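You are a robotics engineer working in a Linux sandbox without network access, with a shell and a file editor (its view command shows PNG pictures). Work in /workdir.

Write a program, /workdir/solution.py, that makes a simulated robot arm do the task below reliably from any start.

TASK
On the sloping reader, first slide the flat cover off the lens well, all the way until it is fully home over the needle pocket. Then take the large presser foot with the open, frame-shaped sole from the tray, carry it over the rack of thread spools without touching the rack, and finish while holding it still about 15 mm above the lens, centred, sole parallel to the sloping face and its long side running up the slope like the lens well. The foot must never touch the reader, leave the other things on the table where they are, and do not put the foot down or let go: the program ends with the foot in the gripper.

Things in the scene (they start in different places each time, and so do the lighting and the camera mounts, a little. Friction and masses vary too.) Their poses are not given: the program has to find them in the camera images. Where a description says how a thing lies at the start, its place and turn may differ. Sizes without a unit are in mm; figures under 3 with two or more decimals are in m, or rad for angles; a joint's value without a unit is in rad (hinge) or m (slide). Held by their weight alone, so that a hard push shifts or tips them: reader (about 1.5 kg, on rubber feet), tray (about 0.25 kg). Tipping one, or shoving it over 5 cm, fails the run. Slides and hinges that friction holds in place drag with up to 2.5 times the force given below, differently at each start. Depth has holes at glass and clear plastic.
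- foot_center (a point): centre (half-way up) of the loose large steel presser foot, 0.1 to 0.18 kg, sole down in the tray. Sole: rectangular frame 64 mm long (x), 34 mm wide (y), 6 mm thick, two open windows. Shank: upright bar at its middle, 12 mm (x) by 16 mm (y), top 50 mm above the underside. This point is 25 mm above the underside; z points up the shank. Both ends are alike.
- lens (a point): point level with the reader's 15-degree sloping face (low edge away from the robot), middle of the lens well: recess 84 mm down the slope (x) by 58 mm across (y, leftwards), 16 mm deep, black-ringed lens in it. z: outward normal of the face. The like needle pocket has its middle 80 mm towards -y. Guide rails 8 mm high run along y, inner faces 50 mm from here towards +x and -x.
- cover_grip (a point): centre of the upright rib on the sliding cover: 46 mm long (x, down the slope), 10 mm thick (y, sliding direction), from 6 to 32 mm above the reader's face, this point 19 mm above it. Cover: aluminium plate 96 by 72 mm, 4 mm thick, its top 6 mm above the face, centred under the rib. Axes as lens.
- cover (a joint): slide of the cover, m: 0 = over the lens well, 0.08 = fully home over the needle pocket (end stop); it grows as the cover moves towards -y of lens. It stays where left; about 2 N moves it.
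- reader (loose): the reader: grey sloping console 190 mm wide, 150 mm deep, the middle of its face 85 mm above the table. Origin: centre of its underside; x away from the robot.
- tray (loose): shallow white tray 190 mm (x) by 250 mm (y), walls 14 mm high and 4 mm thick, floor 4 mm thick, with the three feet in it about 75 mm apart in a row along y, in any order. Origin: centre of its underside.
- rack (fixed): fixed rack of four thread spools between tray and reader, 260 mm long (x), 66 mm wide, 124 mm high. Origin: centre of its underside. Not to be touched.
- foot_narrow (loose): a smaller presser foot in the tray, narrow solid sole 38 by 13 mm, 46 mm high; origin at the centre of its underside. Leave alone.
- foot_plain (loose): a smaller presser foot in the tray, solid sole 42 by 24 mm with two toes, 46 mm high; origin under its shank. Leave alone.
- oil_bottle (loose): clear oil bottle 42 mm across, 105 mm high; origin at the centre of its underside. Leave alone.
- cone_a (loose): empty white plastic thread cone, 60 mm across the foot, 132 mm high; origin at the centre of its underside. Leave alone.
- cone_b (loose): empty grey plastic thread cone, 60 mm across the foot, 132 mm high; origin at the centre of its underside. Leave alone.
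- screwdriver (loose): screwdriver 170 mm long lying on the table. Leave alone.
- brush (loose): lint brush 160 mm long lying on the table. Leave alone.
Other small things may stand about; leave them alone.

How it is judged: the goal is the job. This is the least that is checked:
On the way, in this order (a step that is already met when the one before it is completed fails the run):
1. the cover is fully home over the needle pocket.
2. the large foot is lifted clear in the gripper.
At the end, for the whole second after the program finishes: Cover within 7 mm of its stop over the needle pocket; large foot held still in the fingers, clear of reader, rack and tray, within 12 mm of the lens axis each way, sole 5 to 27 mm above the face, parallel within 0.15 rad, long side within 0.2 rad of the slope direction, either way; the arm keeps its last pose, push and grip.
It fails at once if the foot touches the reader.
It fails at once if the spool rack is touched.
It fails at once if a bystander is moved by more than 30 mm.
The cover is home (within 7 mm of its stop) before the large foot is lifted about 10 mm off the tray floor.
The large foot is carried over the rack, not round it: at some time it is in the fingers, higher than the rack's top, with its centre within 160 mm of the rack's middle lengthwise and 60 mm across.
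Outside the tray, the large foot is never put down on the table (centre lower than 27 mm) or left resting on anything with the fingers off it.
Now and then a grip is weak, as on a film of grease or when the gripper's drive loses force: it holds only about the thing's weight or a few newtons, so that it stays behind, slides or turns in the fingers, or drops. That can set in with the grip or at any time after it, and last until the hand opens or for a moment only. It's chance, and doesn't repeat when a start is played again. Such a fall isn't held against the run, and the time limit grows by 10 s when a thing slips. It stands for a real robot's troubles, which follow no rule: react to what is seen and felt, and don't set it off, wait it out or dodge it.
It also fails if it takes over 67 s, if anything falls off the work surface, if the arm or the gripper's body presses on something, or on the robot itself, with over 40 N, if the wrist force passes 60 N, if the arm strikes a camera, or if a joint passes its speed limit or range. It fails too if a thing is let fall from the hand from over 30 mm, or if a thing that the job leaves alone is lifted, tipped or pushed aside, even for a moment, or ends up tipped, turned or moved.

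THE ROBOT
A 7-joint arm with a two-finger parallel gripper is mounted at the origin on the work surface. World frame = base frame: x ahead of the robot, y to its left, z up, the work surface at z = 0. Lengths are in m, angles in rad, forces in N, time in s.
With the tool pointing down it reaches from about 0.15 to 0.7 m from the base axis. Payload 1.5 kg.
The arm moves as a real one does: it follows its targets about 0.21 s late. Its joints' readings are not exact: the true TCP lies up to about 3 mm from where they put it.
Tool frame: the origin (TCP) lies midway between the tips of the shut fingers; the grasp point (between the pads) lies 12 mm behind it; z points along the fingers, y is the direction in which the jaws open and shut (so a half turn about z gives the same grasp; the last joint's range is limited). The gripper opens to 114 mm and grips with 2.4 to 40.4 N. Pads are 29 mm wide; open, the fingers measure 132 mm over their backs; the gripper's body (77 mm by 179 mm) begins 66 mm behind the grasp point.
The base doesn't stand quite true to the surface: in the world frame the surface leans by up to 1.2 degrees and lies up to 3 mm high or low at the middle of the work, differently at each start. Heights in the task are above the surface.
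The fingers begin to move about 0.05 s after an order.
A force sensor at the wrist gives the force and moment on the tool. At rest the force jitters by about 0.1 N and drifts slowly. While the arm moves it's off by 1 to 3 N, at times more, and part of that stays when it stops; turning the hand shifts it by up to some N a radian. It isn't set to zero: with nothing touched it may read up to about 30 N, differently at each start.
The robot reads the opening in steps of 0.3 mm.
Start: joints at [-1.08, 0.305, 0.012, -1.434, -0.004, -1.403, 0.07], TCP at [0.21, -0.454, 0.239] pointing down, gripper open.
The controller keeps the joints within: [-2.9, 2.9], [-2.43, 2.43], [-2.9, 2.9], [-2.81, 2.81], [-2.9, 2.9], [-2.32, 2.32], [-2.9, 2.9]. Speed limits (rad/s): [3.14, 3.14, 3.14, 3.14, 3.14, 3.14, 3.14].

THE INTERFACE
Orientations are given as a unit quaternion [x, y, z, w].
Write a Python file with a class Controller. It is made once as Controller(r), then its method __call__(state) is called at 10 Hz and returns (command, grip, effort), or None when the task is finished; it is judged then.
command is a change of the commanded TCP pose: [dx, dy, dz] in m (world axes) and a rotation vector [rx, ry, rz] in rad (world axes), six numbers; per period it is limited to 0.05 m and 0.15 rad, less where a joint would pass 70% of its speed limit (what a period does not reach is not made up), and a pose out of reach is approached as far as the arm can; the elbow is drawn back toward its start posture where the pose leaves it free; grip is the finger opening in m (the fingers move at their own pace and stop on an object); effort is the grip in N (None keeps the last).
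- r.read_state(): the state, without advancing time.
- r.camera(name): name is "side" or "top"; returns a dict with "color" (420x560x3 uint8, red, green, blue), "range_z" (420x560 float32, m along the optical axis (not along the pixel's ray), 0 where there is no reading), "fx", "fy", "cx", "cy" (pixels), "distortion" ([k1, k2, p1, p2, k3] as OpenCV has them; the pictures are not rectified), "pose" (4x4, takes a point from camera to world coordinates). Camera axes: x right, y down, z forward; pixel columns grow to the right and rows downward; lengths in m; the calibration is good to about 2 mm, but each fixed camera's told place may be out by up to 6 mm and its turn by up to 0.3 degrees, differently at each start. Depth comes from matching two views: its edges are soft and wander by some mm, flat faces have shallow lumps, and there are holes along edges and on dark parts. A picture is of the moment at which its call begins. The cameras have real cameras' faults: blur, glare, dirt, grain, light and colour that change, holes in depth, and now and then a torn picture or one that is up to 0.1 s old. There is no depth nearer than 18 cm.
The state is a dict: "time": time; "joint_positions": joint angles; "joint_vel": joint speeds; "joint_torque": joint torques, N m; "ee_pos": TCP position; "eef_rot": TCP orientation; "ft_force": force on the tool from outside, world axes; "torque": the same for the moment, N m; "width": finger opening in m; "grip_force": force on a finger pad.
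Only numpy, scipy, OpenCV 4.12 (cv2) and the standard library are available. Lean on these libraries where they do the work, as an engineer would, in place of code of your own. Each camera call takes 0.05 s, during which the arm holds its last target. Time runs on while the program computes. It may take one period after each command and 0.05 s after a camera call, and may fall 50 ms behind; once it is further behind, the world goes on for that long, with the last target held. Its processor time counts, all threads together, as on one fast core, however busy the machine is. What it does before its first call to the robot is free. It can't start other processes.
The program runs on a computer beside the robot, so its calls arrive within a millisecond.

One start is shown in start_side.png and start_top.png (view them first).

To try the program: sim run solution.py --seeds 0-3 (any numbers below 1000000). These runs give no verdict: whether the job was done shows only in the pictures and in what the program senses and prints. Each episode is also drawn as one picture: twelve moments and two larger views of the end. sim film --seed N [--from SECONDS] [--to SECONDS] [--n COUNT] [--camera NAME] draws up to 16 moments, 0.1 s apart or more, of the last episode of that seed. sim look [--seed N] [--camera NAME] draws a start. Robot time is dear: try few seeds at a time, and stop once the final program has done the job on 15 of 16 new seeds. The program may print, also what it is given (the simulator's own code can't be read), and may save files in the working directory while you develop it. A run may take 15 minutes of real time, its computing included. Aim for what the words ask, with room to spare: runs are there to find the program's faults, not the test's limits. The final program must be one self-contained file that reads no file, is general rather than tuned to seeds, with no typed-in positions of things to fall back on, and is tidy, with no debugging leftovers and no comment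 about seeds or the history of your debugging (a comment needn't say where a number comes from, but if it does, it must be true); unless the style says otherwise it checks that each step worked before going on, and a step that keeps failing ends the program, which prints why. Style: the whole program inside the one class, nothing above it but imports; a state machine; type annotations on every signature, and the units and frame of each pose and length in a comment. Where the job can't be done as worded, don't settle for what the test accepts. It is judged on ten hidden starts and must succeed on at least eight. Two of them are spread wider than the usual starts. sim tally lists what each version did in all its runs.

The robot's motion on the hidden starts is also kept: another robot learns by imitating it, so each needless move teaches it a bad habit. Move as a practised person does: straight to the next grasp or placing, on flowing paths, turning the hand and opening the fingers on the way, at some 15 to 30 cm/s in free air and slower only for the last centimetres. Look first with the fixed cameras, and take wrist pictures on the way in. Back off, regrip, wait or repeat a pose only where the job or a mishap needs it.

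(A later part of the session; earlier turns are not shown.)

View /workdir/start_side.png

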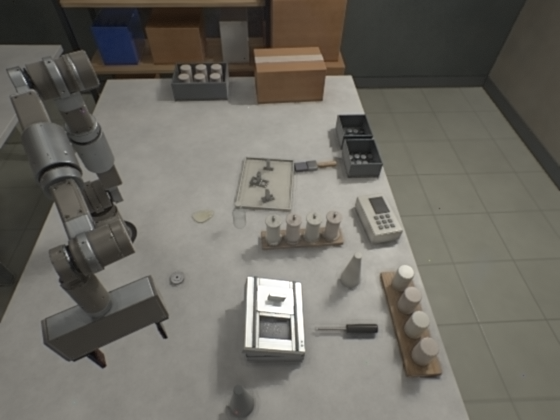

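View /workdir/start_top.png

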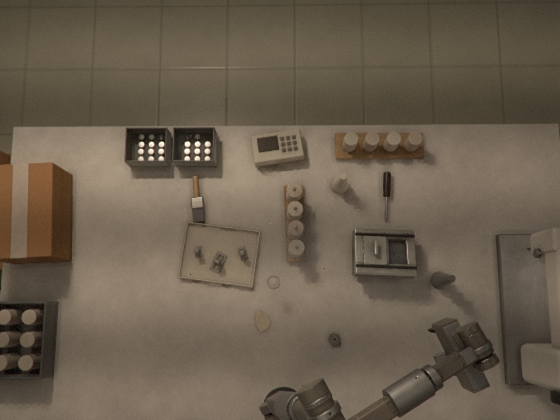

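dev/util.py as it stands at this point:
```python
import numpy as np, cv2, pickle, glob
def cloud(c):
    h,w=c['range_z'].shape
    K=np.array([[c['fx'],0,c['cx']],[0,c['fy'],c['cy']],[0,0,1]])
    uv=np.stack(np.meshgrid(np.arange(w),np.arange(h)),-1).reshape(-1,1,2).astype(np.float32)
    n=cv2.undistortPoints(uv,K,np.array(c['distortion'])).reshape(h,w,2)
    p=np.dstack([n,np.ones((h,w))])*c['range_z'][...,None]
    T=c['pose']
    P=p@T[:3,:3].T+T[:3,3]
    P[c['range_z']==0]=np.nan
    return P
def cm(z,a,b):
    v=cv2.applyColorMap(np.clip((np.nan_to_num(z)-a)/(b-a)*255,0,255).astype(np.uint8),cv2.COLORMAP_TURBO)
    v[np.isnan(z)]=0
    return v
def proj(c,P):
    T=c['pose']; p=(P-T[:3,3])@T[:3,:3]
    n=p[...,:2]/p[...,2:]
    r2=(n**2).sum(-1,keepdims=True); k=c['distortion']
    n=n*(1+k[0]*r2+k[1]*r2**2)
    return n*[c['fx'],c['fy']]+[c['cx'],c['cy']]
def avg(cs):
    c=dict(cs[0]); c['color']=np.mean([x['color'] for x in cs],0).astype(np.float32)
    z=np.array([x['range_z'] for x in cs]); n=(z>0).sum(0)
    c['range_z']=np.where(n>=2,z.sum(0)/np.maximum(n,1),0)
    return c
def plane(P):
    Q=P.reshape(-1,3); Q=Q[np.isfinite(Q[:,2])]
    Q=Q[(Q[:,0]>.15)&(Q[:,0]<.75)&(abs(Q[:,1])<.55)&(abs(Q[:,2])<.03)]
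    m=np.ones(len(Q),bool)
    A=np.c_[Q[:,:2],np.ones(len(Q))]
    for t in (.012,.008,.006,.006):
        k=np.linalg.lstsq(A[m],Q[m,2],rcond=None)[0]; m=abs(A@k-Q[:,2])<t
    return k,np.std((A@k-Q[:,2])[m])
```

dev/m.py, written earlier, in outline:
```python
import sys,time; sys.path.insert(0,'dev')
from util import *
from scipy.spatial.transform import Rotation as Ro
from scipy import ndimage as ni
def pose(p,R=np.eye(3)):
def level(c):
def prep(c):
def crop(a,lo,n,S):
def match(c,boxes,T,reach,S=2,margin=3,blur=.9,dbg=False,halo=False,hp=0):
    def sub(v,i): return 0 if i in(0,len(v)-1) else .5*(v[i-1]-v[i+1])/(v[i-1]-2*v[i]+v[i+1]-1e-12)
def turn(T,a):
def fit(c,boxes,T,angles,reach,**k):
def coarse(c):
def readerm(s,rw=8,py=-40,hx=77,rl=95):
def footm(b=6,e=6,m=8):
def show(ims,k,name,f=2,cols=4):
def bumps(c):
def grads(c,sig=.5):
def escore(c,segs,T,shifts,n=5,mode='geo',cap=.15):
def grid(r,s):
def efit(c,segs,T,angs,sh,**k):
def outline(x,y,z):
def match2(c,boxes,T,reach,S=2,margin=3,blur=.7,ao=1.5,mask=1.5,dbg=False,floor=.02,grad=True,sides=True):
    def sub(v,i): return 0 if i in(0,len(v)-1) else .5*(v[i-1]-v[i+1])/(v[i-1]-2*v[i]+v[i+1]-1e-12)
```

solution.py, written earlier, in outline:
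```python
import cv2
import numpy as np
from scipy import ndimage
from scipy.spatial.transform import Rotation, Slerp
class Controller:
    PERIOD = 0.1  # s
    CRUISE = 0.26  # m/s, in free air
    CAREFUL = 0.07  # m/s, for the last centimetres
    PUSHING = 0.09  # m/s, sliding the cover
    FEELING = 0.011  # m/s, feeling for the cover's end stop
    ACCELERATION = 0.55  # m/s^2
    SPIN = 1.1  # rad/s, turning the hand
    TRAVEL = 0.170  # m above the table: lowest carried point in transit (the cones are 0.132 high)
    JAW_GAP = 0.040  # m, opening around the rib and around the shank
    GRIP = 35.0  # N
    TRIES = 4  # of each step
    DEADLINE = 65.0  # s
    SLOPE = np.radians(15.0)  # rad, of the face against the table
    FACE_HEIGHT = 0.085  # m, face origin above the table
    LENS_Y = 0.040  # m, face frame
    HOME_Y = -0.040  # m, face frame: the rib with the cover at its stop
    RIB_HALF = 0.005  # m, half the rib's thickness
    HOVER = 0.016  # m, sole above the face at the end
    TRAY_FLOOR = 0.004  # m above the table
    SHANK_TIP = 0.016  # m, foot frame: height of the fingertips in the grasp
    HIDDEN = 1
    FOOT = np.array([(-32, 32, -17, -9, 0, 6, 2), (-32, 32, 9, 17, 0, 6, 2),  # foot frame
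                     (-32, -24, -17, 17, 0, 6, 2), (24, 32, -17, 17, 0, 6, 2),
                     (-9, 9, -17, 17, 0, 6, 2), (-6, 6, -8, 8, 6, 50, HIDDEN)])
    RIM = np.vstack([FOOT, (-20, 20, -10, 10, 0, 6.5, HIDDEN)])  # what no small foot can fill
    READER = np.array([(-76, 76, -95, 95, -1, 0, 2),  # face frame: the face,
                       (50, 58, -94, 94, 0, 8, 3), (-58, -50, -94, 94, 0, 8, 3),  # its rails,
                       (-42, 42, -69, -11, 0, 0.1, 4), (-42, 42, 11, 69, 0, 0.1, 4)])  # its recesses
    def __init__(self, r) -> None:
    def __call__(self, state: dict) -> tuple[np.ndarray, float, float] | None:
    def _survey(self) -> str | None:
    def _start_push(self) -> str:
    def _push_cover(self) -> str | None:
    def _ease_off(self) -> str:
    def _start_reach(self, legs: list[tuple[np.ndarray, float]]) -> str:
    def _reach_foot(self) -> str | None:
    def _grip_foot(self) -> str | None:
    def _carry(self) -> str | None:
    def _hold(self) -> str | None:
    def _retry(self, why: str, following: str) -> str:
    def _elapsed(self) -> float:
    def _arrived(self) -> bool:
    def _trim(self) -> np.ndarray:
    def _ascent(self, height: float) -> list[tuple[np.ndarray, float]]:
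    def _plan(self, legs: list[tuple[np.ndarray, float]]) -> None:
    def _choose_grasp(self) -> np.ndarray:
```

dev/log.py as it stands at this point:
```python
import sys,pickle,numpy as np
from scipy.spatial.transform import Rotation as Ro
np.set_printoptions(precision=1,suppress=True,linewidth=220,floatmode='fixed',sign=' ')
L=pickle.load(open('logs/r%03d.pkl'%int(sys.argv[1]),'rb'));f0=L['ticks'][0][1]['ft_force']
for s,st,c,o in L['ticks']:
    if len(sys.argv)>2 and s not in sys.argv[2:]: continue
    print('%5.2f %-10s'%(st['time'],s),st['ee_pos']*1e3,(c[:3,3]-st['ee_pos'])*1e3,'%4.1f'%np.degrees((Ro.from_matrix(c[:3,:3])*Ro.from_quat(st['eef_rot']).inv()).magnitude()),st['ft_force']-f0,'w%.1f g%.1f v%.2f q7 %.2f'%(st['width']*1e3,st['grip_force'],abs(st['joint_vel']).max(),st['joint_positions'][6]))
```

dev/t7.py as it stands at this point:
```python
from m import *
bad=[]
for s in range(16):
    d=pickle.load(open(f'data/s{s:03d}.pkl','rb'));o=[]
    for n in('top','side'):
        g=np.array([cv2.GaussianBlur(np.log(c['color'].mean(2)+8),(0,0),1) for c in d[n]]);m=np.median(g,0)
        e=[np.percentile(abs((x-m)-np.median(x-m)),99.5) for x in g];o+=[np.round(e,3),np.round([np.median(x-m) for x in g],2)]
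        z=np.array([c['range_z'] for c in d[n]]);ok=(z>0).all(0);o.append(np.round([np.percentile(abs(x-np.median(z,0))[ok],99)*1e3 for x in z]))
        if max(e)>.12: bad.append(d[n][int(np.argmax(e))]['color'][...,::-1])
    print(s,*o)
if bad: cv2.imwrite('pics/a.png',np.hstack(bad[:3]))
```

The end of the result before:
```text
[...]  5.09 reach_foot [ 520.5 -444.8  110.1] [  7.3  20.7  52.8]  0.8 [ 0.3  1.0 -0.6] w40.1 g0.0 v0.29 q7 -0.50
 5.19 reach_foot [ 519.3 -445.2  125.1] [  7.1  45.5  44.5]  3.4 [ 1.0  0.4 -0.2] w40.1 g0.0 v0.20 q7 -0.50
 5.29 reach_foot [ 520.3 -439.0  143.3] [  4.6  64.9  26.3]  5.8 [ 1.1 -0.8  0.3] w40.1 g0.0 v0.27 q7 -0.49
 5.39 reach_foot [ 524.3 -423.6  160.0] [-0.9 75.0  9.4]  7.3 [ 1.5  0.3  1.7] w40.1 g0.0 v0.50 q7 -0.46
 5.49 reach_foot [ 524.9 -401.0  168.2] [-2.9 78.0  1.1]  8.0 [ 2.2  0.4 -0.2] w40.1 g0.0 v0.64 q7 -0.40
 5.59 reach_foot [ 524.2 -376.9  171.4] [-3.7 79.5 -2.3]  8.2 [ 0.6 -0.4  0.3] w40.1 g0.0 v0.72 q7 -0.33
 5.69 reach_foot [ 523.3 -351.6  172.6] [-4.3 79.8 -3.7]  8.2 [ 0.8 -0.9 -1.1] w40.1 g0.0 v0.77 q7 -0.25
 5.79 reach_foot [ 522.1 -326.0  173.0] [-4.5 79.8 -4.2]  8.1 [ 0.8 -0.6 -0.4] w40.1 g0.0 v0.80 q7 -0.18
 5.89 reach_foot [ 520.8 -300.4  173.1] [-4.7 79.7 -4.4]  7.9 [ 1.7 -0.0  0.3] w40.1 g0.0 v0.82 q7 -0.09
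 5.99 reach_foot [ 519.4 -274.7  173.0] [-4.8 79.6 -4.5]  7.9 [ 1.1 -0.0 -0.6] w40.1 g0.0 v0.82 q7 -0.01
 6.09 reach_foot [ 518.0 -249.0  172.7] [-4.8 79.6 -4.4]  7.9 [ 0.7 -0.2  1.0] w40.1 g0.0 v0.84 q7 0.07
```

```bash
cd /workdir; python3 dev/log.py 11 reach_foot grip_foot carry hold done | sed -n '14,200p' | cut -c1-110 | awk 'NR%2==0 || NR>70'
cat > dev/t10.py <<'E'
import sys,pickle,time,numpy as np,cv2
sys.path.insert(0,'.');sys.path.insert(0,'dev')
from solution import Controller
from util import cm
from scipy.spatial.transform import Rotation as Ro
class R:
    def camera(s,n):return s.c
rows=[]
for s in map(int,sys.argv[1:]):
    L=pickle.load(open('logs/r%03d.pkl'%s,'rb'));V=L['vars'];r=R();c=Controller(r);c.mount=V['mount'];row=[]
    sh=[x for x in L['shots'] if x[0] in('carry','hold') and x[1]=='side']
    for nm,n,st,r.c in [sh[0],sh[2],sh[4],sh[-1]]:
        v=c._view('side',1);T=c._pose(st['ee_pos'],Ro.from_quat(st['eef_rot']).as_matrix());F=T@V['held']
        p=c._into(V['face'],v['points']).reshape(-1,3);f=c._into(V['face'],F[:3,3]);p=p-f
        p=p[(abs(p[:,0])<.04)&(abs(p[:,1])<.06)&(abs(p[:,2])<.06)]
        im=np.zeros((220,440,3),np.uint8)
        for k,ax in enumerate((1,0)):
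            o=110+220*k
            cv2.rectangle(im,(o-(34,64)[k],110-12),(o+(34,64)[k],110),(0,0,160),1);cv2.rectangle(im,(o-(16,12)[k],10),(o+(16,12)[k],98),(0,0,160),1)
            for q in p:
                if k==1 and abs(q[1])>.025: continue
                cv2.circle(im,(int(o+q[ax]*2000),int(110-q[2]*2000)),0,(255,255,255) if abs(q[0])>.016 else (0,255,0),-1)
        cv2.putText(im,'%d h%.0f'%(s,f[2]*1e3),(0,20),0,.5,(0,255,255));row.append(im)
    rows.append(np.hstack(row))
cv2.imwrite('pics/a.png',np.vstack(rows))
E
python3 dev/t10.py 1 2 9 11 3 4 5 6
```

View /workdir/pics/a.png

```text
 6.09 reach_foot [ 518.0 -249.0  172.7] [-4.8 79.6 -4.4]  7.9 [ 0.7 -0.2  1.0] w40.1 g0.0 v0.84 q7 0.07
 6.29 reach_foot [ 515.2 -197.7  171.7] [-4.9 79.4 -3.6]  7.8 [ 1.0 -0.3 -0.6] w40.1 g0.0 v0.88 q7 0.24
 6.49 reach_foot [ 512.3 -146.3  170.5] [-5.0 79.2 -2.8]  7.8 [-0.9  0.3 -1.0] w40.1 g0.0 v0.92 q7 0.42
 6.69 reach_foot [509.4 -95.0 169.5] [-5.0 79.0 -2.1]  7.8 [ 0.7  0.2 -0.3] w40.1 g0.0 v0.96 q7 0.61
 6.89 reach_foot [506.4 -43.7 168.7] [-5.0 78.8 -1.6]  7.8 [ 1.4 -0.1  0.9] w40.1 g0.0 v0.98 q7 0.81
 7.09 reach_foot [ 503.3    6.5  168.1] [-4.8 79.8 -1.2]  7.7 [-0.3 -0.4  0.5] w40.1 g0.0 v0.99 q7 1.00
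 7.29 reach_foot [ 499.7   57.7  167.7] [-4.2 79.8 -1.2]  7.6 [ 0.3 -0.6  0.0] w40.1 g0.0 v0.99 q7 1.20
 7.49 reach_foot [ 493.5  108.0  168.2] [-0.8 80.7 -1.9]  7.6 [-1.4  0.3  0.1] w40.1 g0.0 v0.97 q7 1.40
 7.69 reach_foot [ 491.5  159.0  168.0] [ -1.6  79.1 -11.8]  8.5 [-0.5  0.6  1.3] w40.1 g0.0 v0.96 q7 1.59
 7.89 reach_foot [ 489.7  209.6  163.2] [ -1.0  55.1 -48.9]  4.7 [-1.4 -0.3  0.3] w40.1 g0.0 v0.92 q7 1.79
 8.09 reach_foot [ 488.9  253.0  137.8] [ -0.1  13.1 -64.7]  1.2 [-1.5  0.8  1.0] w40.1 g0.0 v0.47 q7 1.92
 8.29 reach_foot [ 489.0  268.2   97.7] [ -0.0  -2.2 -45.0]  0.8 [ 0.3 -0.2 -0.2] w40.1 g0.0 v0.41 q7 1.97
 8.49 reach_foot [ 488.9  269.7   67.5] [  0.2  -3.8 -28.6]  0.7 [ 0.1 -0.3 -0.2] w40.1 g0.0 v0.25 q7 1.97
 8.69 reach_foot [ 488.3  265.9   45.9] [  0.9  -0.1 -20.7]  0.6 [-0.2  0.5  0.3] w40.1 g0.0 v0.17 q7 1.97
 8.89 reach_foot [ 487.3  265.4   29.2] [  2.0   0.4 -13.4]  0.4 [-0.4 -0.2  0.5] w40.1 g0.0 v0.16 q7 1.97
 9.09 grip_foot  [ 486.8  265.9   16.4] [ 2.5 -0.2 -0.6]  0.3 [-0.6 -0.0 -0.0] w40.1 g0.0 v0.09 q7 1.97
 9.39 grip_foot  [ 488.1  266.6   12.0] [ 1.2 -0.8  3.7]  0.1 [-0.1  0.0 -0.4] w16.8 g0.0 v0.12 q7 1.97
 9.59 carry      [ 488.3  266.7   12.1] [ 0.9 -0.8 14.2]  0.1 [-0.2  0.3  0.6] w11.8 g35.0 v0.01 q7 1.97
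 9.79 carry      [ 484.6  264.4   12.7] [  4.3   1.6  45.2]  0.7 [-0.2 -0.2 -2.1] w11.8 g35.0 v0.22 q7 1.96
 9.99 carry      [ 486.3  265.1   34.3] [  2.3   1.1  72.6]  0.5 [ 0.5  0.5 -2.4] w11.8 g35.0 v0.24 q7 1.96
10.19 carry      [ 488.0  265.8   75.3] [  1.8 -13.4  79.8]  0.2 [-0.4 -0.0 -2.1] w11.8 g35.0 v0.50 q7 1.96
10.39 carry      [ 488.1  262.9  123.2] [  6.4 -53.0  57.0]  2.1 [-0.4 -0.2 -1.2] w11.8 g35.0 v0.51 q7 1.95
10.59 carry      [ 491.1  236.3  159.9] [  9.1 -76.8  22.6]  3.2 [-0.3  0.5 -0.8] w11.8 g35.0 v0.34 q7 1.90
10.79 carry      [ 497.0  190.1  173.5] [  8.9 -81.1   9.3]  3.1 [-1.2  0.3 -1.7] w11.8 g35.0 v0.40 q7 1.83
10.99 carry      [ 504.1  139.9  176.9] [  7.5 -81.5   6.2]  3.1 [ 0.4  1.0 -1.7] w11.8 g35.0 v0.43 q7 1.75
11.19 carry      [ 509.5   87.3  179.7] [  7.8 -79.4   3.7]  3.1 [-0.7  0.5 -1.2] w11.8 g35.0 v0.43 q7 1.67
11.39 carry      [ 515.5   37.4  181.1] [  7.6 -80.0   2.6]  3.2 [-1.1  0.0 -1.1] w11.8 g35.0 v0.44 q7 1.59
11.59 carry      [521.2 -12.4 182.0] [  7.6 -80.7   2.1]  3.2 [-0.6  0.5 -2.3] w11.8 g35.0 v0.44 q7 1.51
11.79 carry      [527.0 -62.9 182.8] [  7.6 -80.8   1.6]  3.2 [ 1.2 -0.5 -1.3] w11.8 g35.0 v0.44 q7 1.44
11.99 carry      [ 532.6 -113.8  183.6] [  7.7 -80.5   1.1]  3.2 [-0.2  1.9 -1.5] w11.8 g35.0 v0.44 q7 1.38
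12.19 carry      [ 537.8 -165.4  184.5] [  8.2 -79.3   0.6]  3.1 [ 0.4  1.0 -2.0] w11.8 g35.0 v0.51 q7 1.32
12.39 carry      [ 543.7 -215.9  185.1] [  8.0 -79.4   0.3]  3.1 [ 0.0 -0.1 -1.4] w11.8 g35.0 v0.64 q7 1.27
12.59 carry      [ 549.8 -266.4  185.7] [  6.5 -76.2  -3.9]  3.1 [ 0.4 -0.2 -0.5] w11.8 g35.0 v0.83 q7 1.23
12.79 carry      [ 555.4 -316.1  184.1] [ -4.1 -34.3 -29.3]  1.7 [ 1.7 -0.6 -0.9] w11.8 g35.0 v0.72 q7 1.19
13.04 carry      [ 552.7 -346.0  162.9] [ -4.8  -4.3 -22.2]  0.7 [ 1.0 -1.1 -1.1] w11.8 g35.0 v0.12 q7 1.17
13.19 carry      [ 550.2 -348.3  151.8] [ -4.0  -1.9 -17.8]  0.5 [ 0.2 -0.2 -1.2] w11.8 g35.0 v0.19 q7 1.17
13.34 carry      [ 547.7 -348.8  141.7] [ -3.2  -1.3 -14.3]  0.2 [ 0.1  0.6 -1.4] w11.8 g35.0 v0.17 q7 1.17
13.49 carry      [ 545.4 -349.0  132.4] [ -2.6  -1.0 -11.6]  0.2 [-0.0 -0.2 -1.0] w11.8 g35.0 v0.16 q7 1.17
13.64 carry      [ 543.4 -349.2  125.2] [ -2.2  -0.8 -10.8]  0.3 [ 0.1  0.1 -1.6] w11.8 g35.0 v0.15 q7 1.17
13.79 carry      [ 541.7 -349.5  120.4] [-1.2 -0.5 -8.5]  0.2 [-0.2  0.6 -1.0] w11.8 g35.0 v0.15 q7 1.17
13.94 hold       [ 540.1 -349.5  115.0] [ 0.4 -0.4 -3.1]  0.2 [ 0.3  0.2 -1.5] w11.8 g35.0 v0.12 q7 1.17
14.09 hold       [ 539.2 -349.5  111.3] [ 1.3 -0.4  0.6]  0.2 [-0.1  0.5 -1.2] w11.8 g35.0 v0.06 q7 1.18
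14.24 hold       [ 538.9 -349.6  109.9] [ 1.5 -0.3  2.0]  0.2 [ 0.2  0.3 -1.2] w11.8 g35.0 v0.02 q7 1.18
14.39 hold       [ 539.0 -349.6  109.6] [ 1.5 -0.3  2.3]  0.2 [ 0.1  0.3 -1.3] w11.8 g35.0 v0.02 q7 1.18
14.54 done       [ 539.2 -349.7  109.4] [ 1.3 -0.2  2.5]  0.2 [ 0.2  0.1 -1.3] w11.8 g35.0 v0.02 q7 1.18
```

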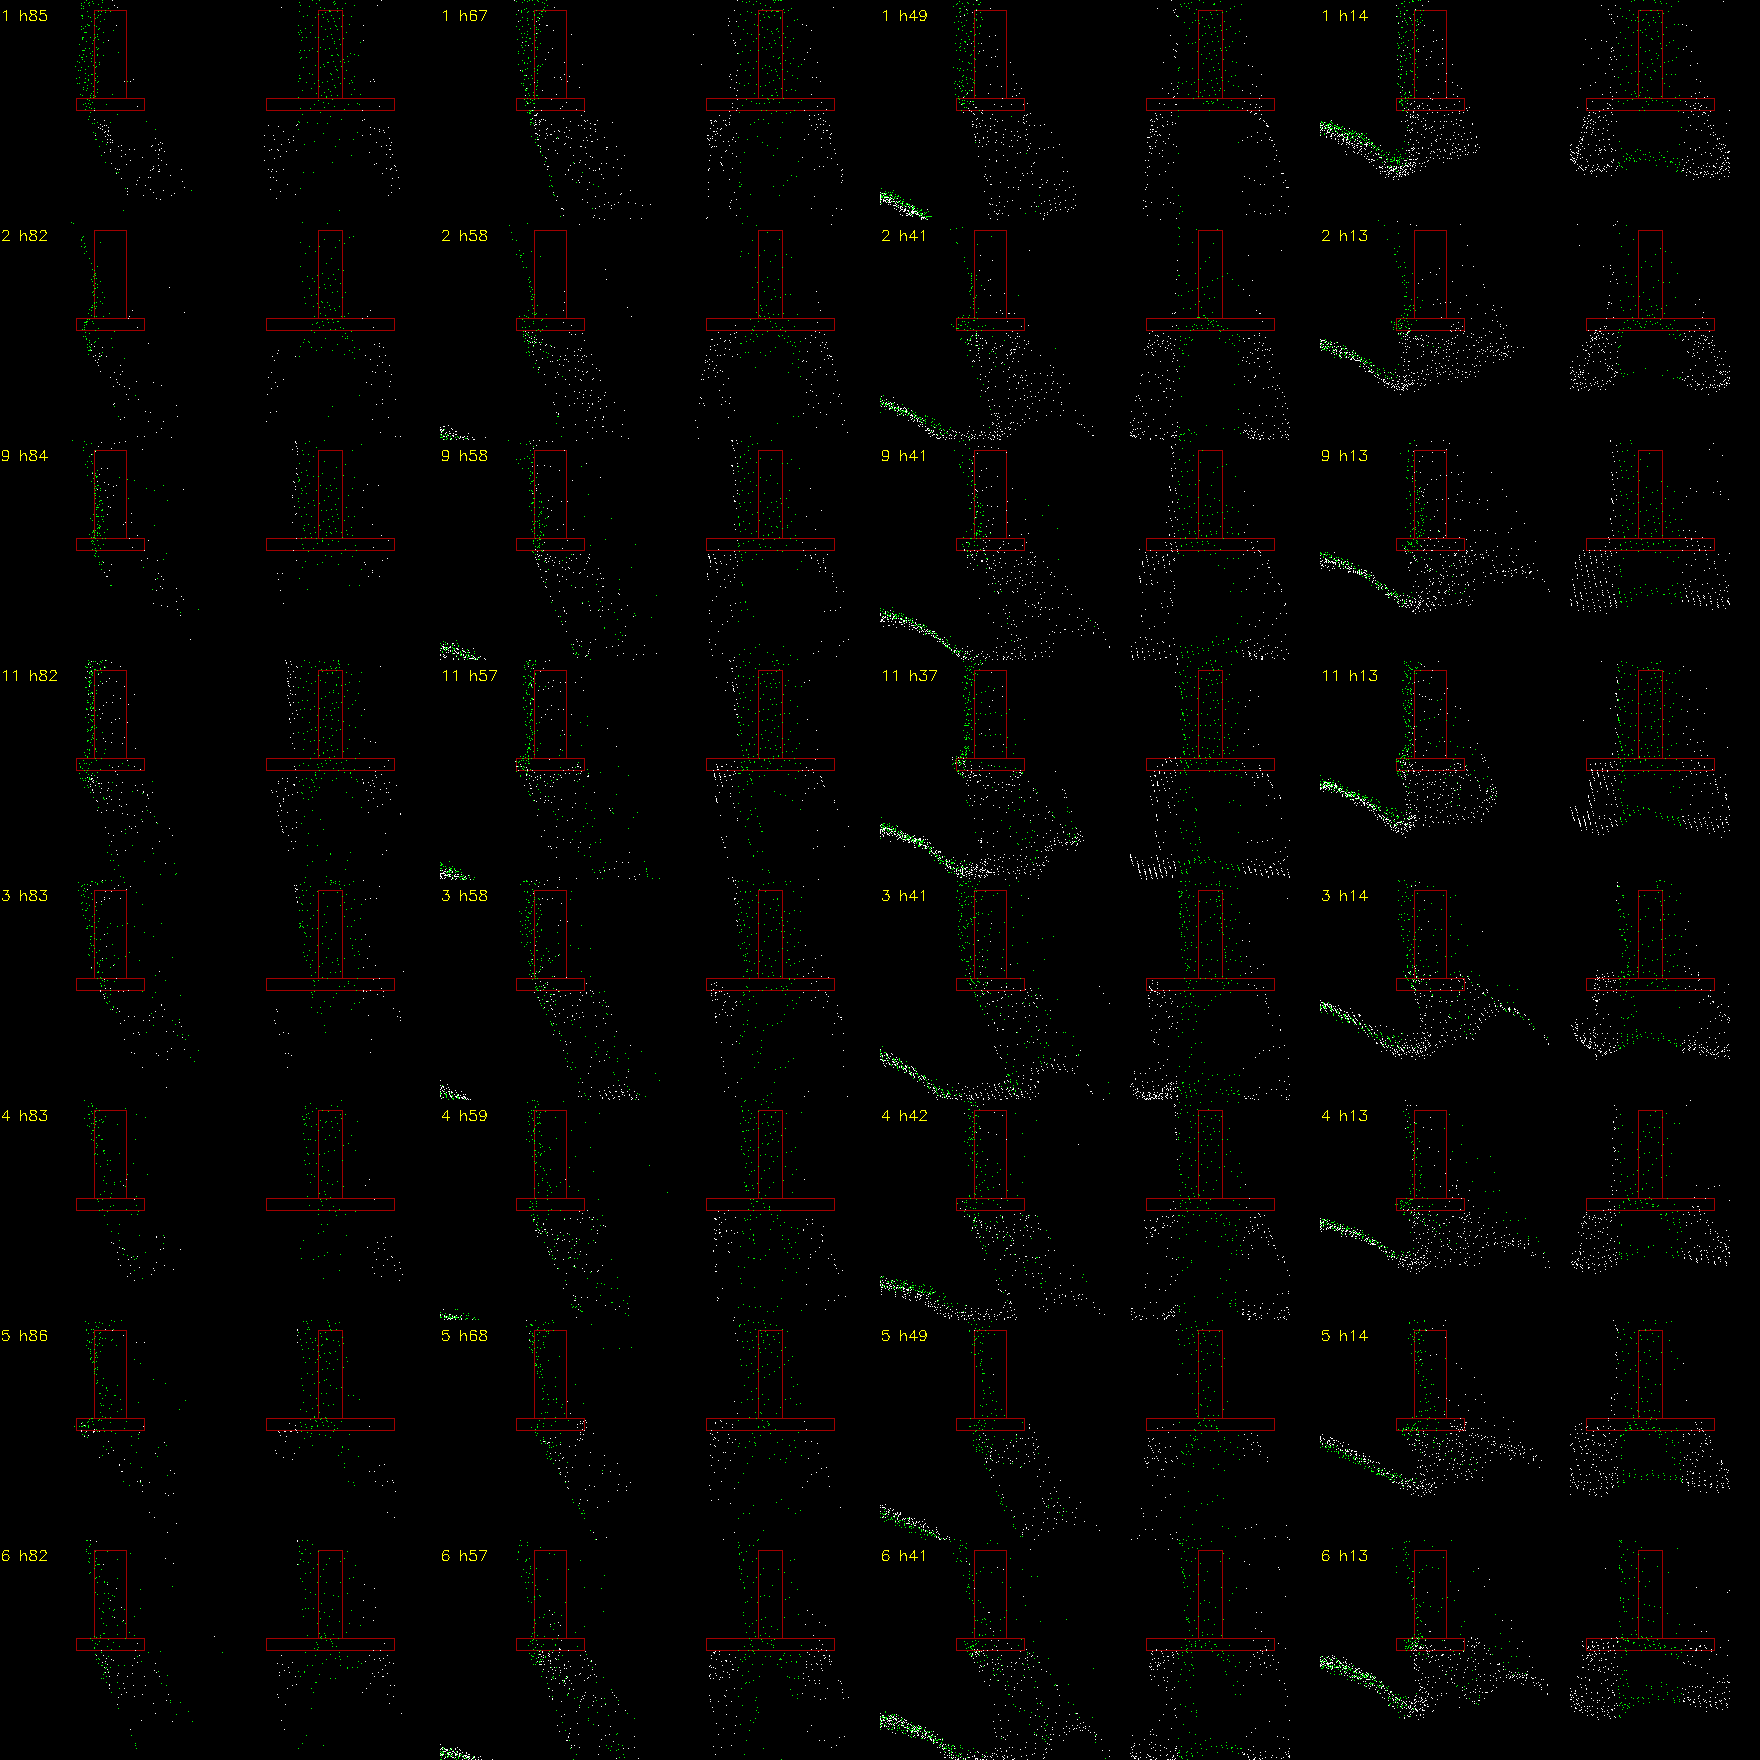

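```bash
cd /workdir; cat > dev/t11.py <<'E'
import sys,pickle,time,numpy as np,cv2
sys.path.insert(0,'.');sys.path.insert(0,'dev')
from solution import Controller
from scipy.spatial.transform import Rotation as Ro
np.set_printoptions(precision=0,suppress=True,linewidth=220,floatmode='fixed',sign=' ',formatter={'float':lambda x:'%4.0f'%x})
class R:
    def camera(s,n):return s.c
def est(c,v,T,face):
    # frame: origin TCP, axes of face-like (z up the shank, y away from camera)
    Rm=T[:3,:3]@np.diag([1,-1,-1]);cam=(v['pose'][:3,3]-T[:3,3])@Rm
    p=(v['points'].reshape(-1,3)-T[:3,3])@Rm
    p=p[(abs(p)<.08).all(1)]
    s=-np.sign(cam[0]);a=p[:,0]*s;b=p[:,1];z=p[:,2];ca,cz=cam[0]*s,cam[2]
    col=(abs(b)<.012)&(abs(a+.008)<.02)&(z>-.006)&(z<.02)
    if col.sum()<10:return [np.nan]*4
    front=np.median(a[col]);o=[]
    strip=(abs(b)<.012)&(z<.01)&(z>-.06)
    k=strip&(a>front-.014)&(a<front+.004);o.append(np.percentile(z[k],3))
    k=strip&(a>front-.014)&(a<front+.008)
    zp=z+(front-a)*(cz-z)/(ca-a);o.append(np.percentile(zp[k],3))
    zp=z+(front-.008-a)*(cz-z)/(ca-a);o.append(np.percentile(zp[k],3))
    o.append(front)
    return o
for s in map(int,sys.argv[1:]):
    L=pickle.load(open('logs/r%03d.pkl'%s,'rb'));V=L['vars'];r=R();c=Controller(r);c.mount=V['mount'];o=[];h=[]
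    for nm,n,st,r.c in [x for x in L['shots'] if x[0] in('carry','hold') and x[1]=='side']:
        v=c._view('side',1);T=c._pose(st['ee_pos'],Ro.from_quat(st['eef_rot']).as_matrix());F=T@V['held']
        o.append(est(c,v,T,V['face']));h.append(c._into(V['face'],F[:3,3])[2])
    o=np.array(o)*1e3;o[:,:3]+=V['held'][2,3]*1e3
    print(s,'tip %.0f'%(V['held'][2,3]*1e3),'h',np.array(h)*1e3)
    for k in range(4):print('          ',o[:,k])
E
python3 dev/t11.py 1 2 9 11 3 4 5 6
```

```text
1 tip 15 h [  85   77   67   57   49   41   34   26   20   15   14   13   14]
           [  -8   -5  -14   -4    2   -1  -45  -40  -33  -29  -29  -26  -27]
           [  -7   -4   -8  -10   -4  -10  -77  -71  -63  -59  -63  -55  -56]
           [  11   14   11   10   15    9  -55  -50  -42  -38  -42  -33  -35]
           [ -11  -13  -10  -11  -12  -10  -11  -10  -11  -10   -8  -12  -12]
2 tip 15 h [  82   70   58   49   41   34   26   20   15   14   13   13   13]
           [ -11  -15  -18   -7   -7  -11  -34  -29  -22  -22  -20  -19  -22]
           [ -15  -15  -14  -16  -16  -24  -60  -53  -49  -46  -45  -45  -42]
           [  -2   -0    0   -1   -1   -9  -44  -37  -32  -29  -29  -29  -26]
           [  -8   -9   -9   -9   -9   -8  -10  -11  -12  -10  -11  -10  -12]
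9 tip 13 h [  84   71   58   49   41   34   27   20   16   14   14   14   13]
           [  -6  -10   -4   -8   -5  -43  -37  -29  -26  -26  -26  -24  -26]
           [  -5   -8   -5   -9   -9  -62  -54  -47  -43  -42  -42  -45  -43]
           [   7    5    8    4    4  -48  -40  -33  -29  -28  -28  -30  -29]
           [  -6   -8   -5   -5   -7   -7   -7   -7   -8   -7   -7   -7   -6]
11 tip 12 h [  82   68   57   47   37   30   25   19   15   14   13   13]
           [  -9  -12  -12   -2  -47  -42  -35  -31  -27  -28  -26  -25]
           [ -14  -11  -14  -14  -77  -68  -62  -55  -52  -51  -51  -49]
           [   2    6    4    4  -57  -48  -42  -36  -33  -32  -32  -29]
           [  -9  -10  -10  -10  -12  -11  -13  -12  -12  -14  -11  -11]
3 tip 26 h [  83   69   58   49   41   34   27   20   16   14   14   14   14]
           [   9    8    0   -1    2    1  -19  -33  -27  -28  -27  -26  -26]
           [  10    8    2    4    5    3  -15  -56  -52  -49  -50  -46  -50]
           [  23   22   16   18   19   17   -0  -40  -37  -33  -34  -30  -35]
           [ -10   -9  -10   -9  -12  -11  -10  -10  -10  -11  -10  -12  -13]
4 tip 26 h [  83   72   59   50   42   34   27   20   16   14   14   14   13]
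           [  -1  -13   -8  -15  -11   -9  -34  -29  -27   -8  -22  -23  -23]
           [  -0  -12   -9  -12  -11  -11  -52  -40  -45  -12  -41  -43  -42]
           [  11   -0    3   -0    1    2  -39  -26  -32    0  -28  -30  -29]
           [  -6   -5   -7   -6   -8   -9   -7   -7   -9   -8   -7   -8   -8]
5 tip 36 h [  86   78   68   57   49   41   34   27   21   16   15   14   14   14]
           [  -4   -6   -6   -7  -13  -13   -7   -3   -6  -20  -23  -22  -23  -23]
           [  -9   -3   -6   -8  -13  -12  -11  -13  -14  -27  -41  -38  -39  -43]
           [   1    8    5    4   -2   -1    0   -1   -2  -15  -29  -25  -26  -31]
           [  -7   -7   -6   -5   -5   -7   -6   -6   -5   -7   -7   -6   -6   -5]
6 tip 35 h [  82   69   57   49   41   33   26   19   15   14   13   13]
           [ -11   -4   -5    0   -3   -5   -1  -25  -25  -24  -24  -25]
           [  -7   -3    1    0    1   -1   -1  -53  -48  -45  -46  -47]
           [   8   12   16   16   17   15   15  -35  -31  -28  -28  -30]
           [  -7   -9  -12  -12  -12  -11  -11  -11  -11  -10  -10  -11]
```

```bash
cd /workdir; cat > dev/t12.py <<'E'
import sys,pickle,time,numpy as np,cv2
sys.path.insert(0,'.');sys.path.insert(0,'dev')
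from solution import Controller
from m import crop
from scipy.spatial.transform import Rotation as Ro
np.set_printoptions(linewidth=220,formatter={'float':lambda x:'%4.0f'%x})
class R:
    def camera(s,n):return s.c
def cast(c,view,model,pose,margin,zoom=2):
    lows, highs = model[:, 0:6:2] / 1000, model[:, 1:6:2] / 1000
    hull = c._project(view, c._out(pose, np.stack(np.meshgrid(*zip(lows.min(0), highs.max(0))), -1)))
    corner = hull.min(0) - margin - 1
    size = np.ceil((hull.max(0) + margin + 1 - corner) * zoom).astype(int)
    camera = (np.linalg.inv(pose) @ view["pose"]).astype(np.float32)
    slowness = 1 / (camera[:3, :3] @ crop(c.rays[view["name"]], corner, size,zoom).reshape(-1, 3).T + 1e-9)
    nearest = np.full(slowness.shape[1], np.inf, np.float32);faces = np.zeros(slowness.shape[1], int)
    for low, high, part in zip(lows, highs, model[:, 6]):
        a, b = [(end - camera[:3, 3]).astype(np.float32)[:, None] * slowness for end in (low, high)]
        entries = np.minimum(a, b);entry = entries.max(0)
        hit = (entry < np.maximum(a, b).min(0)) & (entry < nearest)
        nearest[hit] = entry[hit];faces[hit] = 3 * part + entries[:, hit].argmax(0)
    return faces.reshape(size[1],size[0]),corner,size
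def est(c,v,B,F):
    # evidence: per-pixel changed-ness; template: sole's front half minus the ground just outside it
    faces,corner,size=cast(c,v,c.FOOT,F,4)
    rx,ry=3,12;lo=corner-[rx,ry];n=size+[4*rx,4*ry]
    I=crop(v['shade'],lo,n,2);D=I-crop(B['shade'],lo,n,2)
    body=faces>0;dist=cv2.distanceTransform((~body).astype(np.uint8),cv2.DIST_L2,3)/2
    uv=c._project(v,c._out(F,np.array([[-.032,0,.006],[.032,0,.006]])));uv=(uv-corner)*2
    yy,xx=np.mgrid[:size[1],:size[0]];t=uv[1]-uv[0];t*=np.sign(t[0]);front=(yy-uv[0,1])*t[0]-(xx-uv[0,0])*t[1]>0
    cc=lambda A,m:cv2.matchTemplate(A,m.astype(np.float32),cv2.TM_CCORR)
    var=lambda A,m:np.maximum(cc(A*A,m)-cc(A,m)**2/max(m.sum(),1),0)
    g=front&(dist>.5)&(dist<3.5)
    sole=[front&(faces==k) for k in(6,7,8)];sole=[m for m in sole if m.sum()>20];allm=g|np.any(sole,0)
    null=var(D,allm);alt=var(D,g)+sum(var(I,m) for m in sole)
    sc=(null-alt)/(null+allm.sum()*.05**2)
    j,i=np.unravel_index(sc.argmax(),sc.shape);sh=np.array([i/2-rx,j/2-ry])
    ax=V['face'][:3,[0,2]];pr=c._project(v,F[:3,3]+np.vstack([np.zeros(3),.001*ax.T]))
    mv=np.linalg.solve((pr[1:]-pr[0]).T/.001,sh)
    im=np.hstack([I-np.median(I),D-np.median(D)]);im=cv2.cvtColor(np.clip(128+100*im,0,255).astype(np.uint8),8)
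    for o in(0,n[0]):
        e=cv2.Canny(body.astype(np.uint8)*255,50,100)>0;im[j:j+size[1],i+o:i+o+size[0]][e&front]=(0,0,255)
    ims.append(cv2.resize(im,(300,170)))
    return mv[0]*1e3,mv[1]*1e3,sc.max()*100
rows=[]
for s in map(int,sys.argv[1:]):
    L=pickle.load(open('logs/r%03d.pkl'%s,'rb'));V=L['vars'];r=R();c=Controller(r);c.mount=V['mount'];o=[];h=[];ims=[]
    r.c=[x for x in L['shots'] if x[0]=='grip_foot'][0][3];B=c._view('side',1)
    for nm,n,st,r.c in [x for x in L['shots'] if x[0] in('carry','hold') and x[1]=='side']:
        v=c._view('side',1);T=c._pose(st['ee_pos'],Ro.from_quat(st['eef_rot']).as_matrix());F=T@V['held']
        o.append(est(c,v,B,F));h.append(c._into(V['face'],F[:3,3])[2])
    o=np.array(o);print('%2d'%s,'tip %.0f'%(V['held'][2,3]*1e3),'h',np.array(h)*1e3)
    for k in range(3):print('           ',o[:,k])
    rows.append(np.hstack(ims[0:9:2]+ims[-1:]))
cv2.imwrite('pics/a.png',np.vstack(rows))
E
python3 dev/t12.py 1 2 9 11 3 4 5 6
```

View /workdir/pics/a.png

```text
 1 tip 15 h [  85   77   67   57   49   41   34   26   20   15   14   13   14]
            [  -3   -2   -5  -14   -7   -7   -7   -7   -7   -6   -6   -6   -6]
            [   1   -1    0   35    5    5    9    9   12   13   13   13   13]
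            [  42   37   31   26   32   41   46   47   46   45   42   43   42]
 2 tip 15 h [  82   70   58   49   41   34   26   20   15   14   13   13   13]
            [  -1   -1   -2   -2   -2   -2   -2   -2   -2   -3   -1   -3   -3]
            [ -11   -9   -6   -4   -4   -4   -4   -4   -4   -1   -1   -1   -1]
            [  39   56   68   55   63   62   55   51   44   45   44   44   42]
 9 tip 13 h [  84   71   58   49   41   34   27   20   16   14   14   14   13]
            [  -4   -2   -1  -14  -10   -4   -6   -6   -7   -8   -8   -8   -8]
            [   6    4    5   26   34    2    4    7    7    9    9    9   12]
            [  43   36   42   33   41   46   43   53   50   51   46   46   46]
11 tip 12 h [  82   68   57   47   37   30   25   19   15   14   13   13]
            [   2   -1   -2   -3   -3   -3   -2   -3   -4   -3   -3   -3]
            [  -8   -9   -6   -4   -4   -4   -3   -4   -1   -4   -4   -4]
            [  47   59   62   57   55   56   59   60   61   66   67   62]
 3 tip 26 h [  83   69   58   49   41   34   27   20   16   14   14   14   14]
            [ -10   -6   -9   -9   -9   -6   -5   -4   -4   -4   -4   -4   -4]
            [   8    7   11   11   12   10   10   10   10   10   10   10   10]
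            [  11   39   35   38   53   64   66   53   59   61   61   62   61]
 4 tip 26 h [  83   72   59   50   42   34   27   20   16   14   14   14   13]
            [  -3   -4   -3   -3   -4   -5   -5   -5   -5   -5   -5   -5   -5]
            [  -1   -1    1    1    1    1    1    1    1    1    1    1    1]
            [  79   60   53   71   67   63   62   65   59   61   60   62   62]
 5 tip 36 h [  86   78   68   57   49   41   34   27   21   16   15   14   14   14]
            [  -3   -1   -4   -4   -2   -4   -4   -4   -5   -5   -5   -5   -5   -5]
            [   1   -3   -3    4   -3   -1   -1   -1    1    1    1    1    1    1]
            [  38   45   42   31   75   74   80   68   65   63   60   62   59   62]
 6 tip 35 h [  82   69   57   49   41   33   26   19   15   14   13   13]
            [  -3   -5   -5   -5   -4   -5   -6   -6   -5   -5   -5   -5]
            [   4   46    9    6    7    9    9    9   10   10   10   10]
            [  53   28   71   65   60   62   55   54   58   60   60   60]
```

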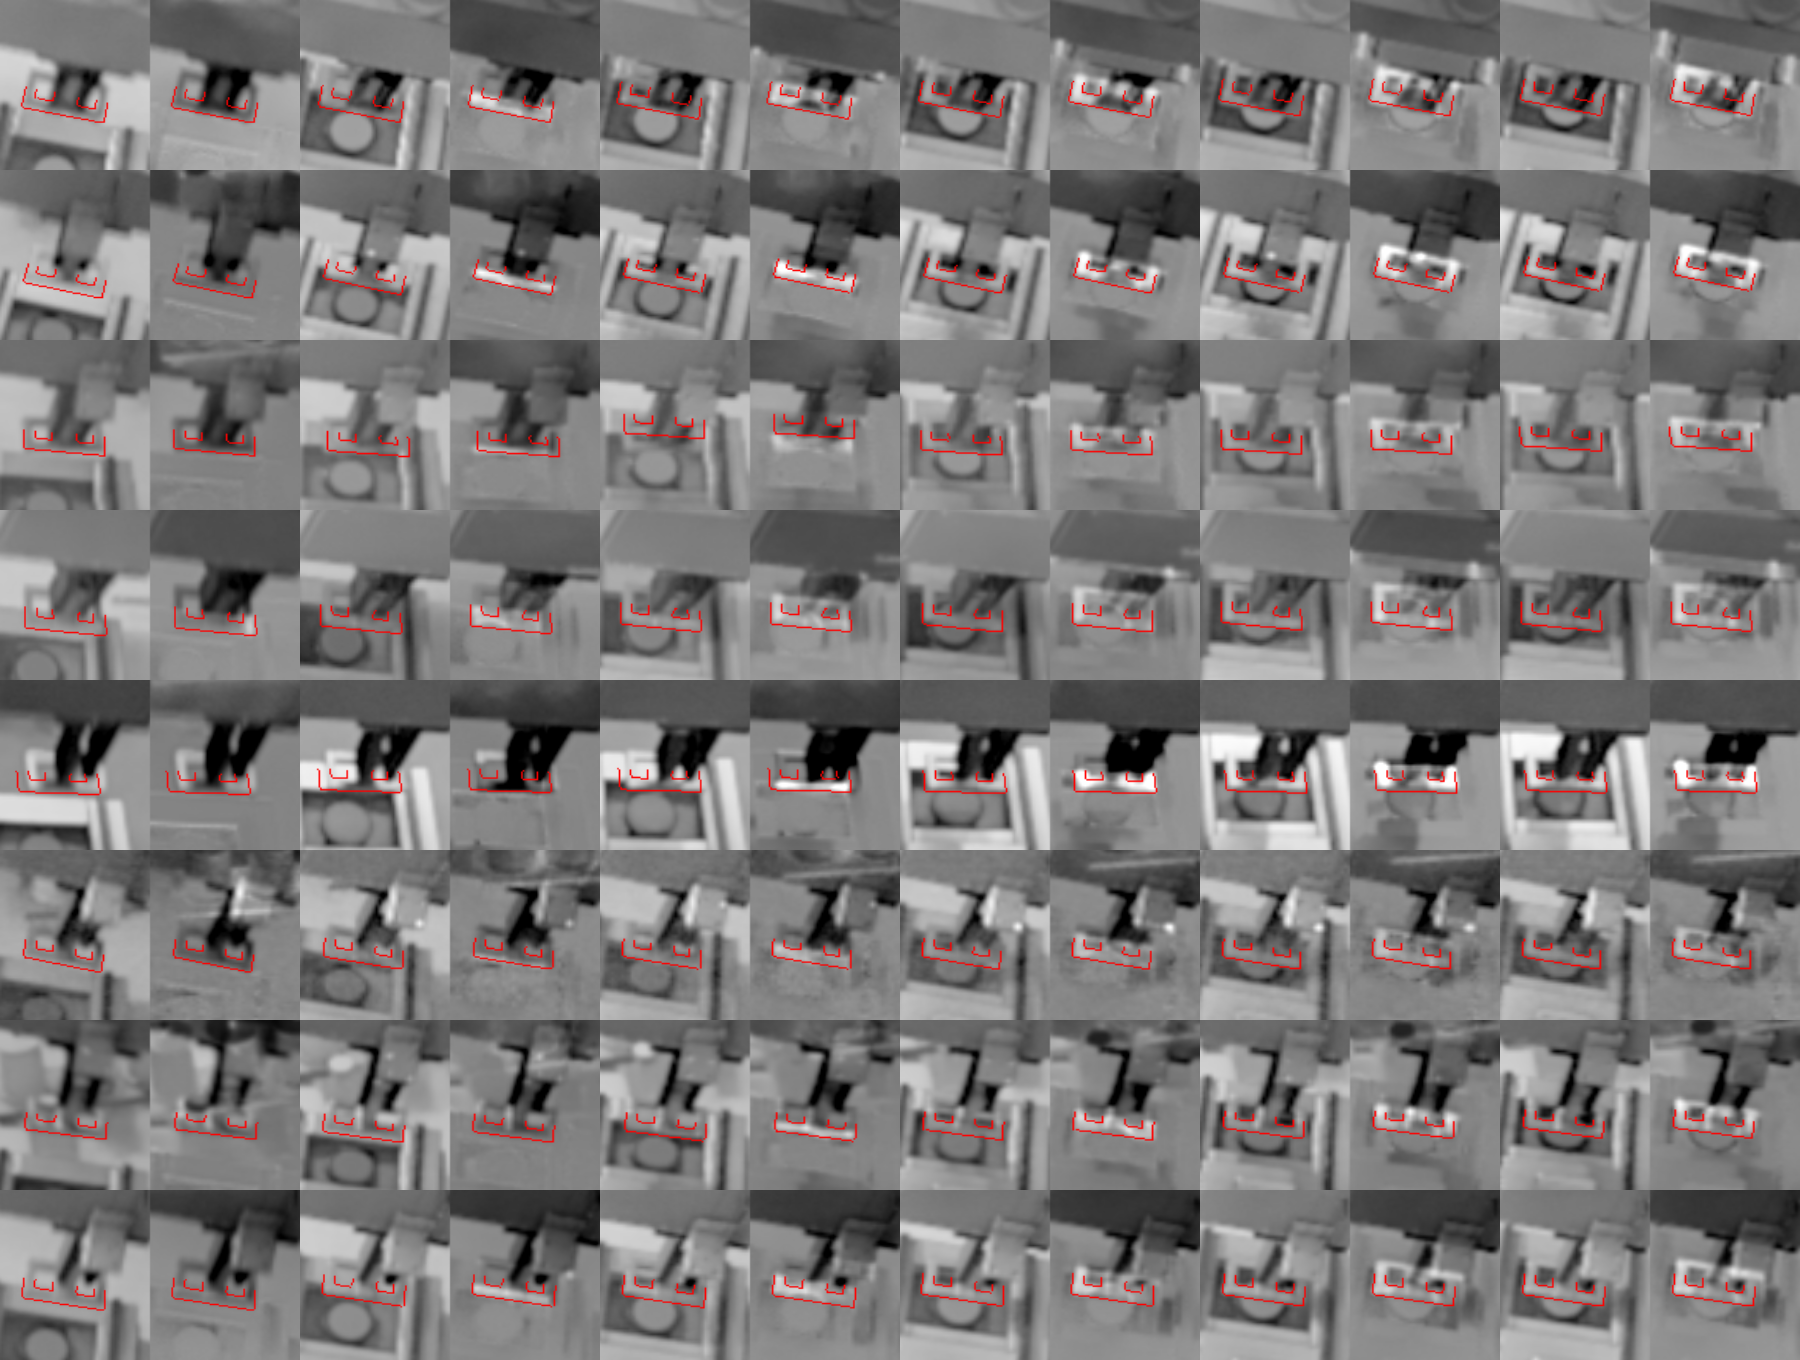

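```bash
cd /workdir; cat > dev/t13.py <<'E'
import sys,pickle,time,numpy as np,cv2
sys.path.insert(0,'.');sys.path.insert(0,'dev')
from solution import Controller
from scipy.spatial.transform import Rotation as Ro
np.set_printoptions(linewidth=220,formatter={'float':lambda x:'%5.1f'%x})
class R:
    def camera(s,n):return s.c
meas={1:(-6,13),2:(-3,-1),9:(-8,9),11:(-3,-4),3:(-4,10),4:(-5,1),5:(-5,1),6:(-5,10)}
for s in map(int,sys.argv[1:]):
    L=pickle.load(open('logs/r%03d.pkl'%s,'rb'));V=L['vars'];r=R();c=Controller(r);c.mount=V['mount'];o={}
    for key in('grip_foot','hold'):
        e=[]
        for nm,n,st,r.c in [x for x in L['shots'] if x[0]==key and x[1]=='side'][-2:]:
            v=c._view('side',1);c.tool=c._pose(st['ee_pos'],Ro.from_quat(st['eef_rot']).as_matrix());e.append(c._housing_error(v))
        o[key]=np.mean(e,0)*1e3
        if key=='grip_foot':Tg=c.tool
    hg=Tg@V['held'];fs=V['dbg']['foot_side']
    err=(fs-hg)[:3,3]*1e3-o['grip_foot']
    F=c.tool@V['held'];m=V['face'][:3,[0,2]]@np.array(meas[s])/1e3
    d=c._project(v,np.array([F[:3,3],F[:3,3]+m,F[:3,3]+o['hold']/1e3,F[:3,3]+(o['hold']+err*[0,1,1])/1e3]));d=d[1:]-d[0]
    print('%2d'%s,'yaw %4.0f %4.0f'%(np.degrees(c._yaw(V['foot'])),np.degrees(c._yaw(c.tool))),'tray',o['grip_foot'],'lens',o['hold'],'side-top',(fs-V['foot'])[:2,3]*1e3,'inhand',err,'| px meas',d[0],'lens only',d[1],'pred',d[2])
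E
python3 dev/t13.py 1 2 9 11 3 4 5 6
```

```text
 1 yaw  -13 -104 tray [  0.2  -6.6   1.0] lens [ -4.1  -2.7  -0.8] side-top [  1.1  -2.7] inhand [  3.6   3.7  -1.5] | px meas [ -1.4  -2.5] lens only [ -1.6   1.4] pred [ -1.6   0.2]
 2 yaw  -11   75 tray [ -0.0  -2.5   0.6] lens [ -0.7  -0.4   2.5] side-top [ -0.3  -3.5] inhand [  0.5  -0.9  -0.5] | px meas [ -1.1  -0.1] lens only [ -0.3  -0.3] pred [ -0.3   0.1]
 9 yaw  -59   90 tray [ -1.2  -0.5   1.5] lens [ -4.6   2.1   0.7] side-top [ -5.5 -10.9] inhand [ -2.9  -9.7  -2.5] | px meas [ -2.2  -1.9] lens only [ -1.7  -0.7] pred [ -1.6   2.9]
11 yaw   11  -94 tray [ -5.6  -1.8  -0.7] lens [ -4.5   0.1   1.4] side-top [ -1.6  -3.0] inhand [  6.2  -1.6  -0.1] | px meas [ -1.6   0.5] lens only [ -1.8  -0.2] pred [ -1.7   0.5]
 3 yaw    3  -90 tray [ -0.9  -5.3  -1.9] lens [ -3.0  -3.2   0.8] side-top [  1.9  -0.9] inhand [  5.6   4.9   1.1] | px meas [ -0.6  -2.0] lens only [ -1.1   1.1] pred [ -1.3  -0.9]
 4 yaw  -86   84 tray [  0.0   0.0   0.0] lens [ -3.9   0.1   1.6] side-top [ -4.4   1.6] inhand [ -3.3   2.9  -1.0] | px meas [ -1.7  -0.5] lens only [ -1.4  -0.3] pred [ -1.5  -1.0]
 5 yaw  -14   81 tray [ -0.3  -3.7   3.7] lens [ -2.9  -1.4   1.9] side-top [ -2.4  -5.1] inhand [ -1.6  -0.2  -5.4] | px meas [ -1.7  -0.5] lens only [ -1.0   0.1] pred [ -0.9   1.3]
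 6 yaw  -12   84 tray [  0.7  -5.0  -1.6] lens [ -3.7  -1.6   1.7] side-top [  1.1  -0.4] inhand [  2.0   5.2   0.2] | px meas [ -1.0  -2.1] lens only [ -1.5   0.3] pred [ -1.5  -1.6]
```

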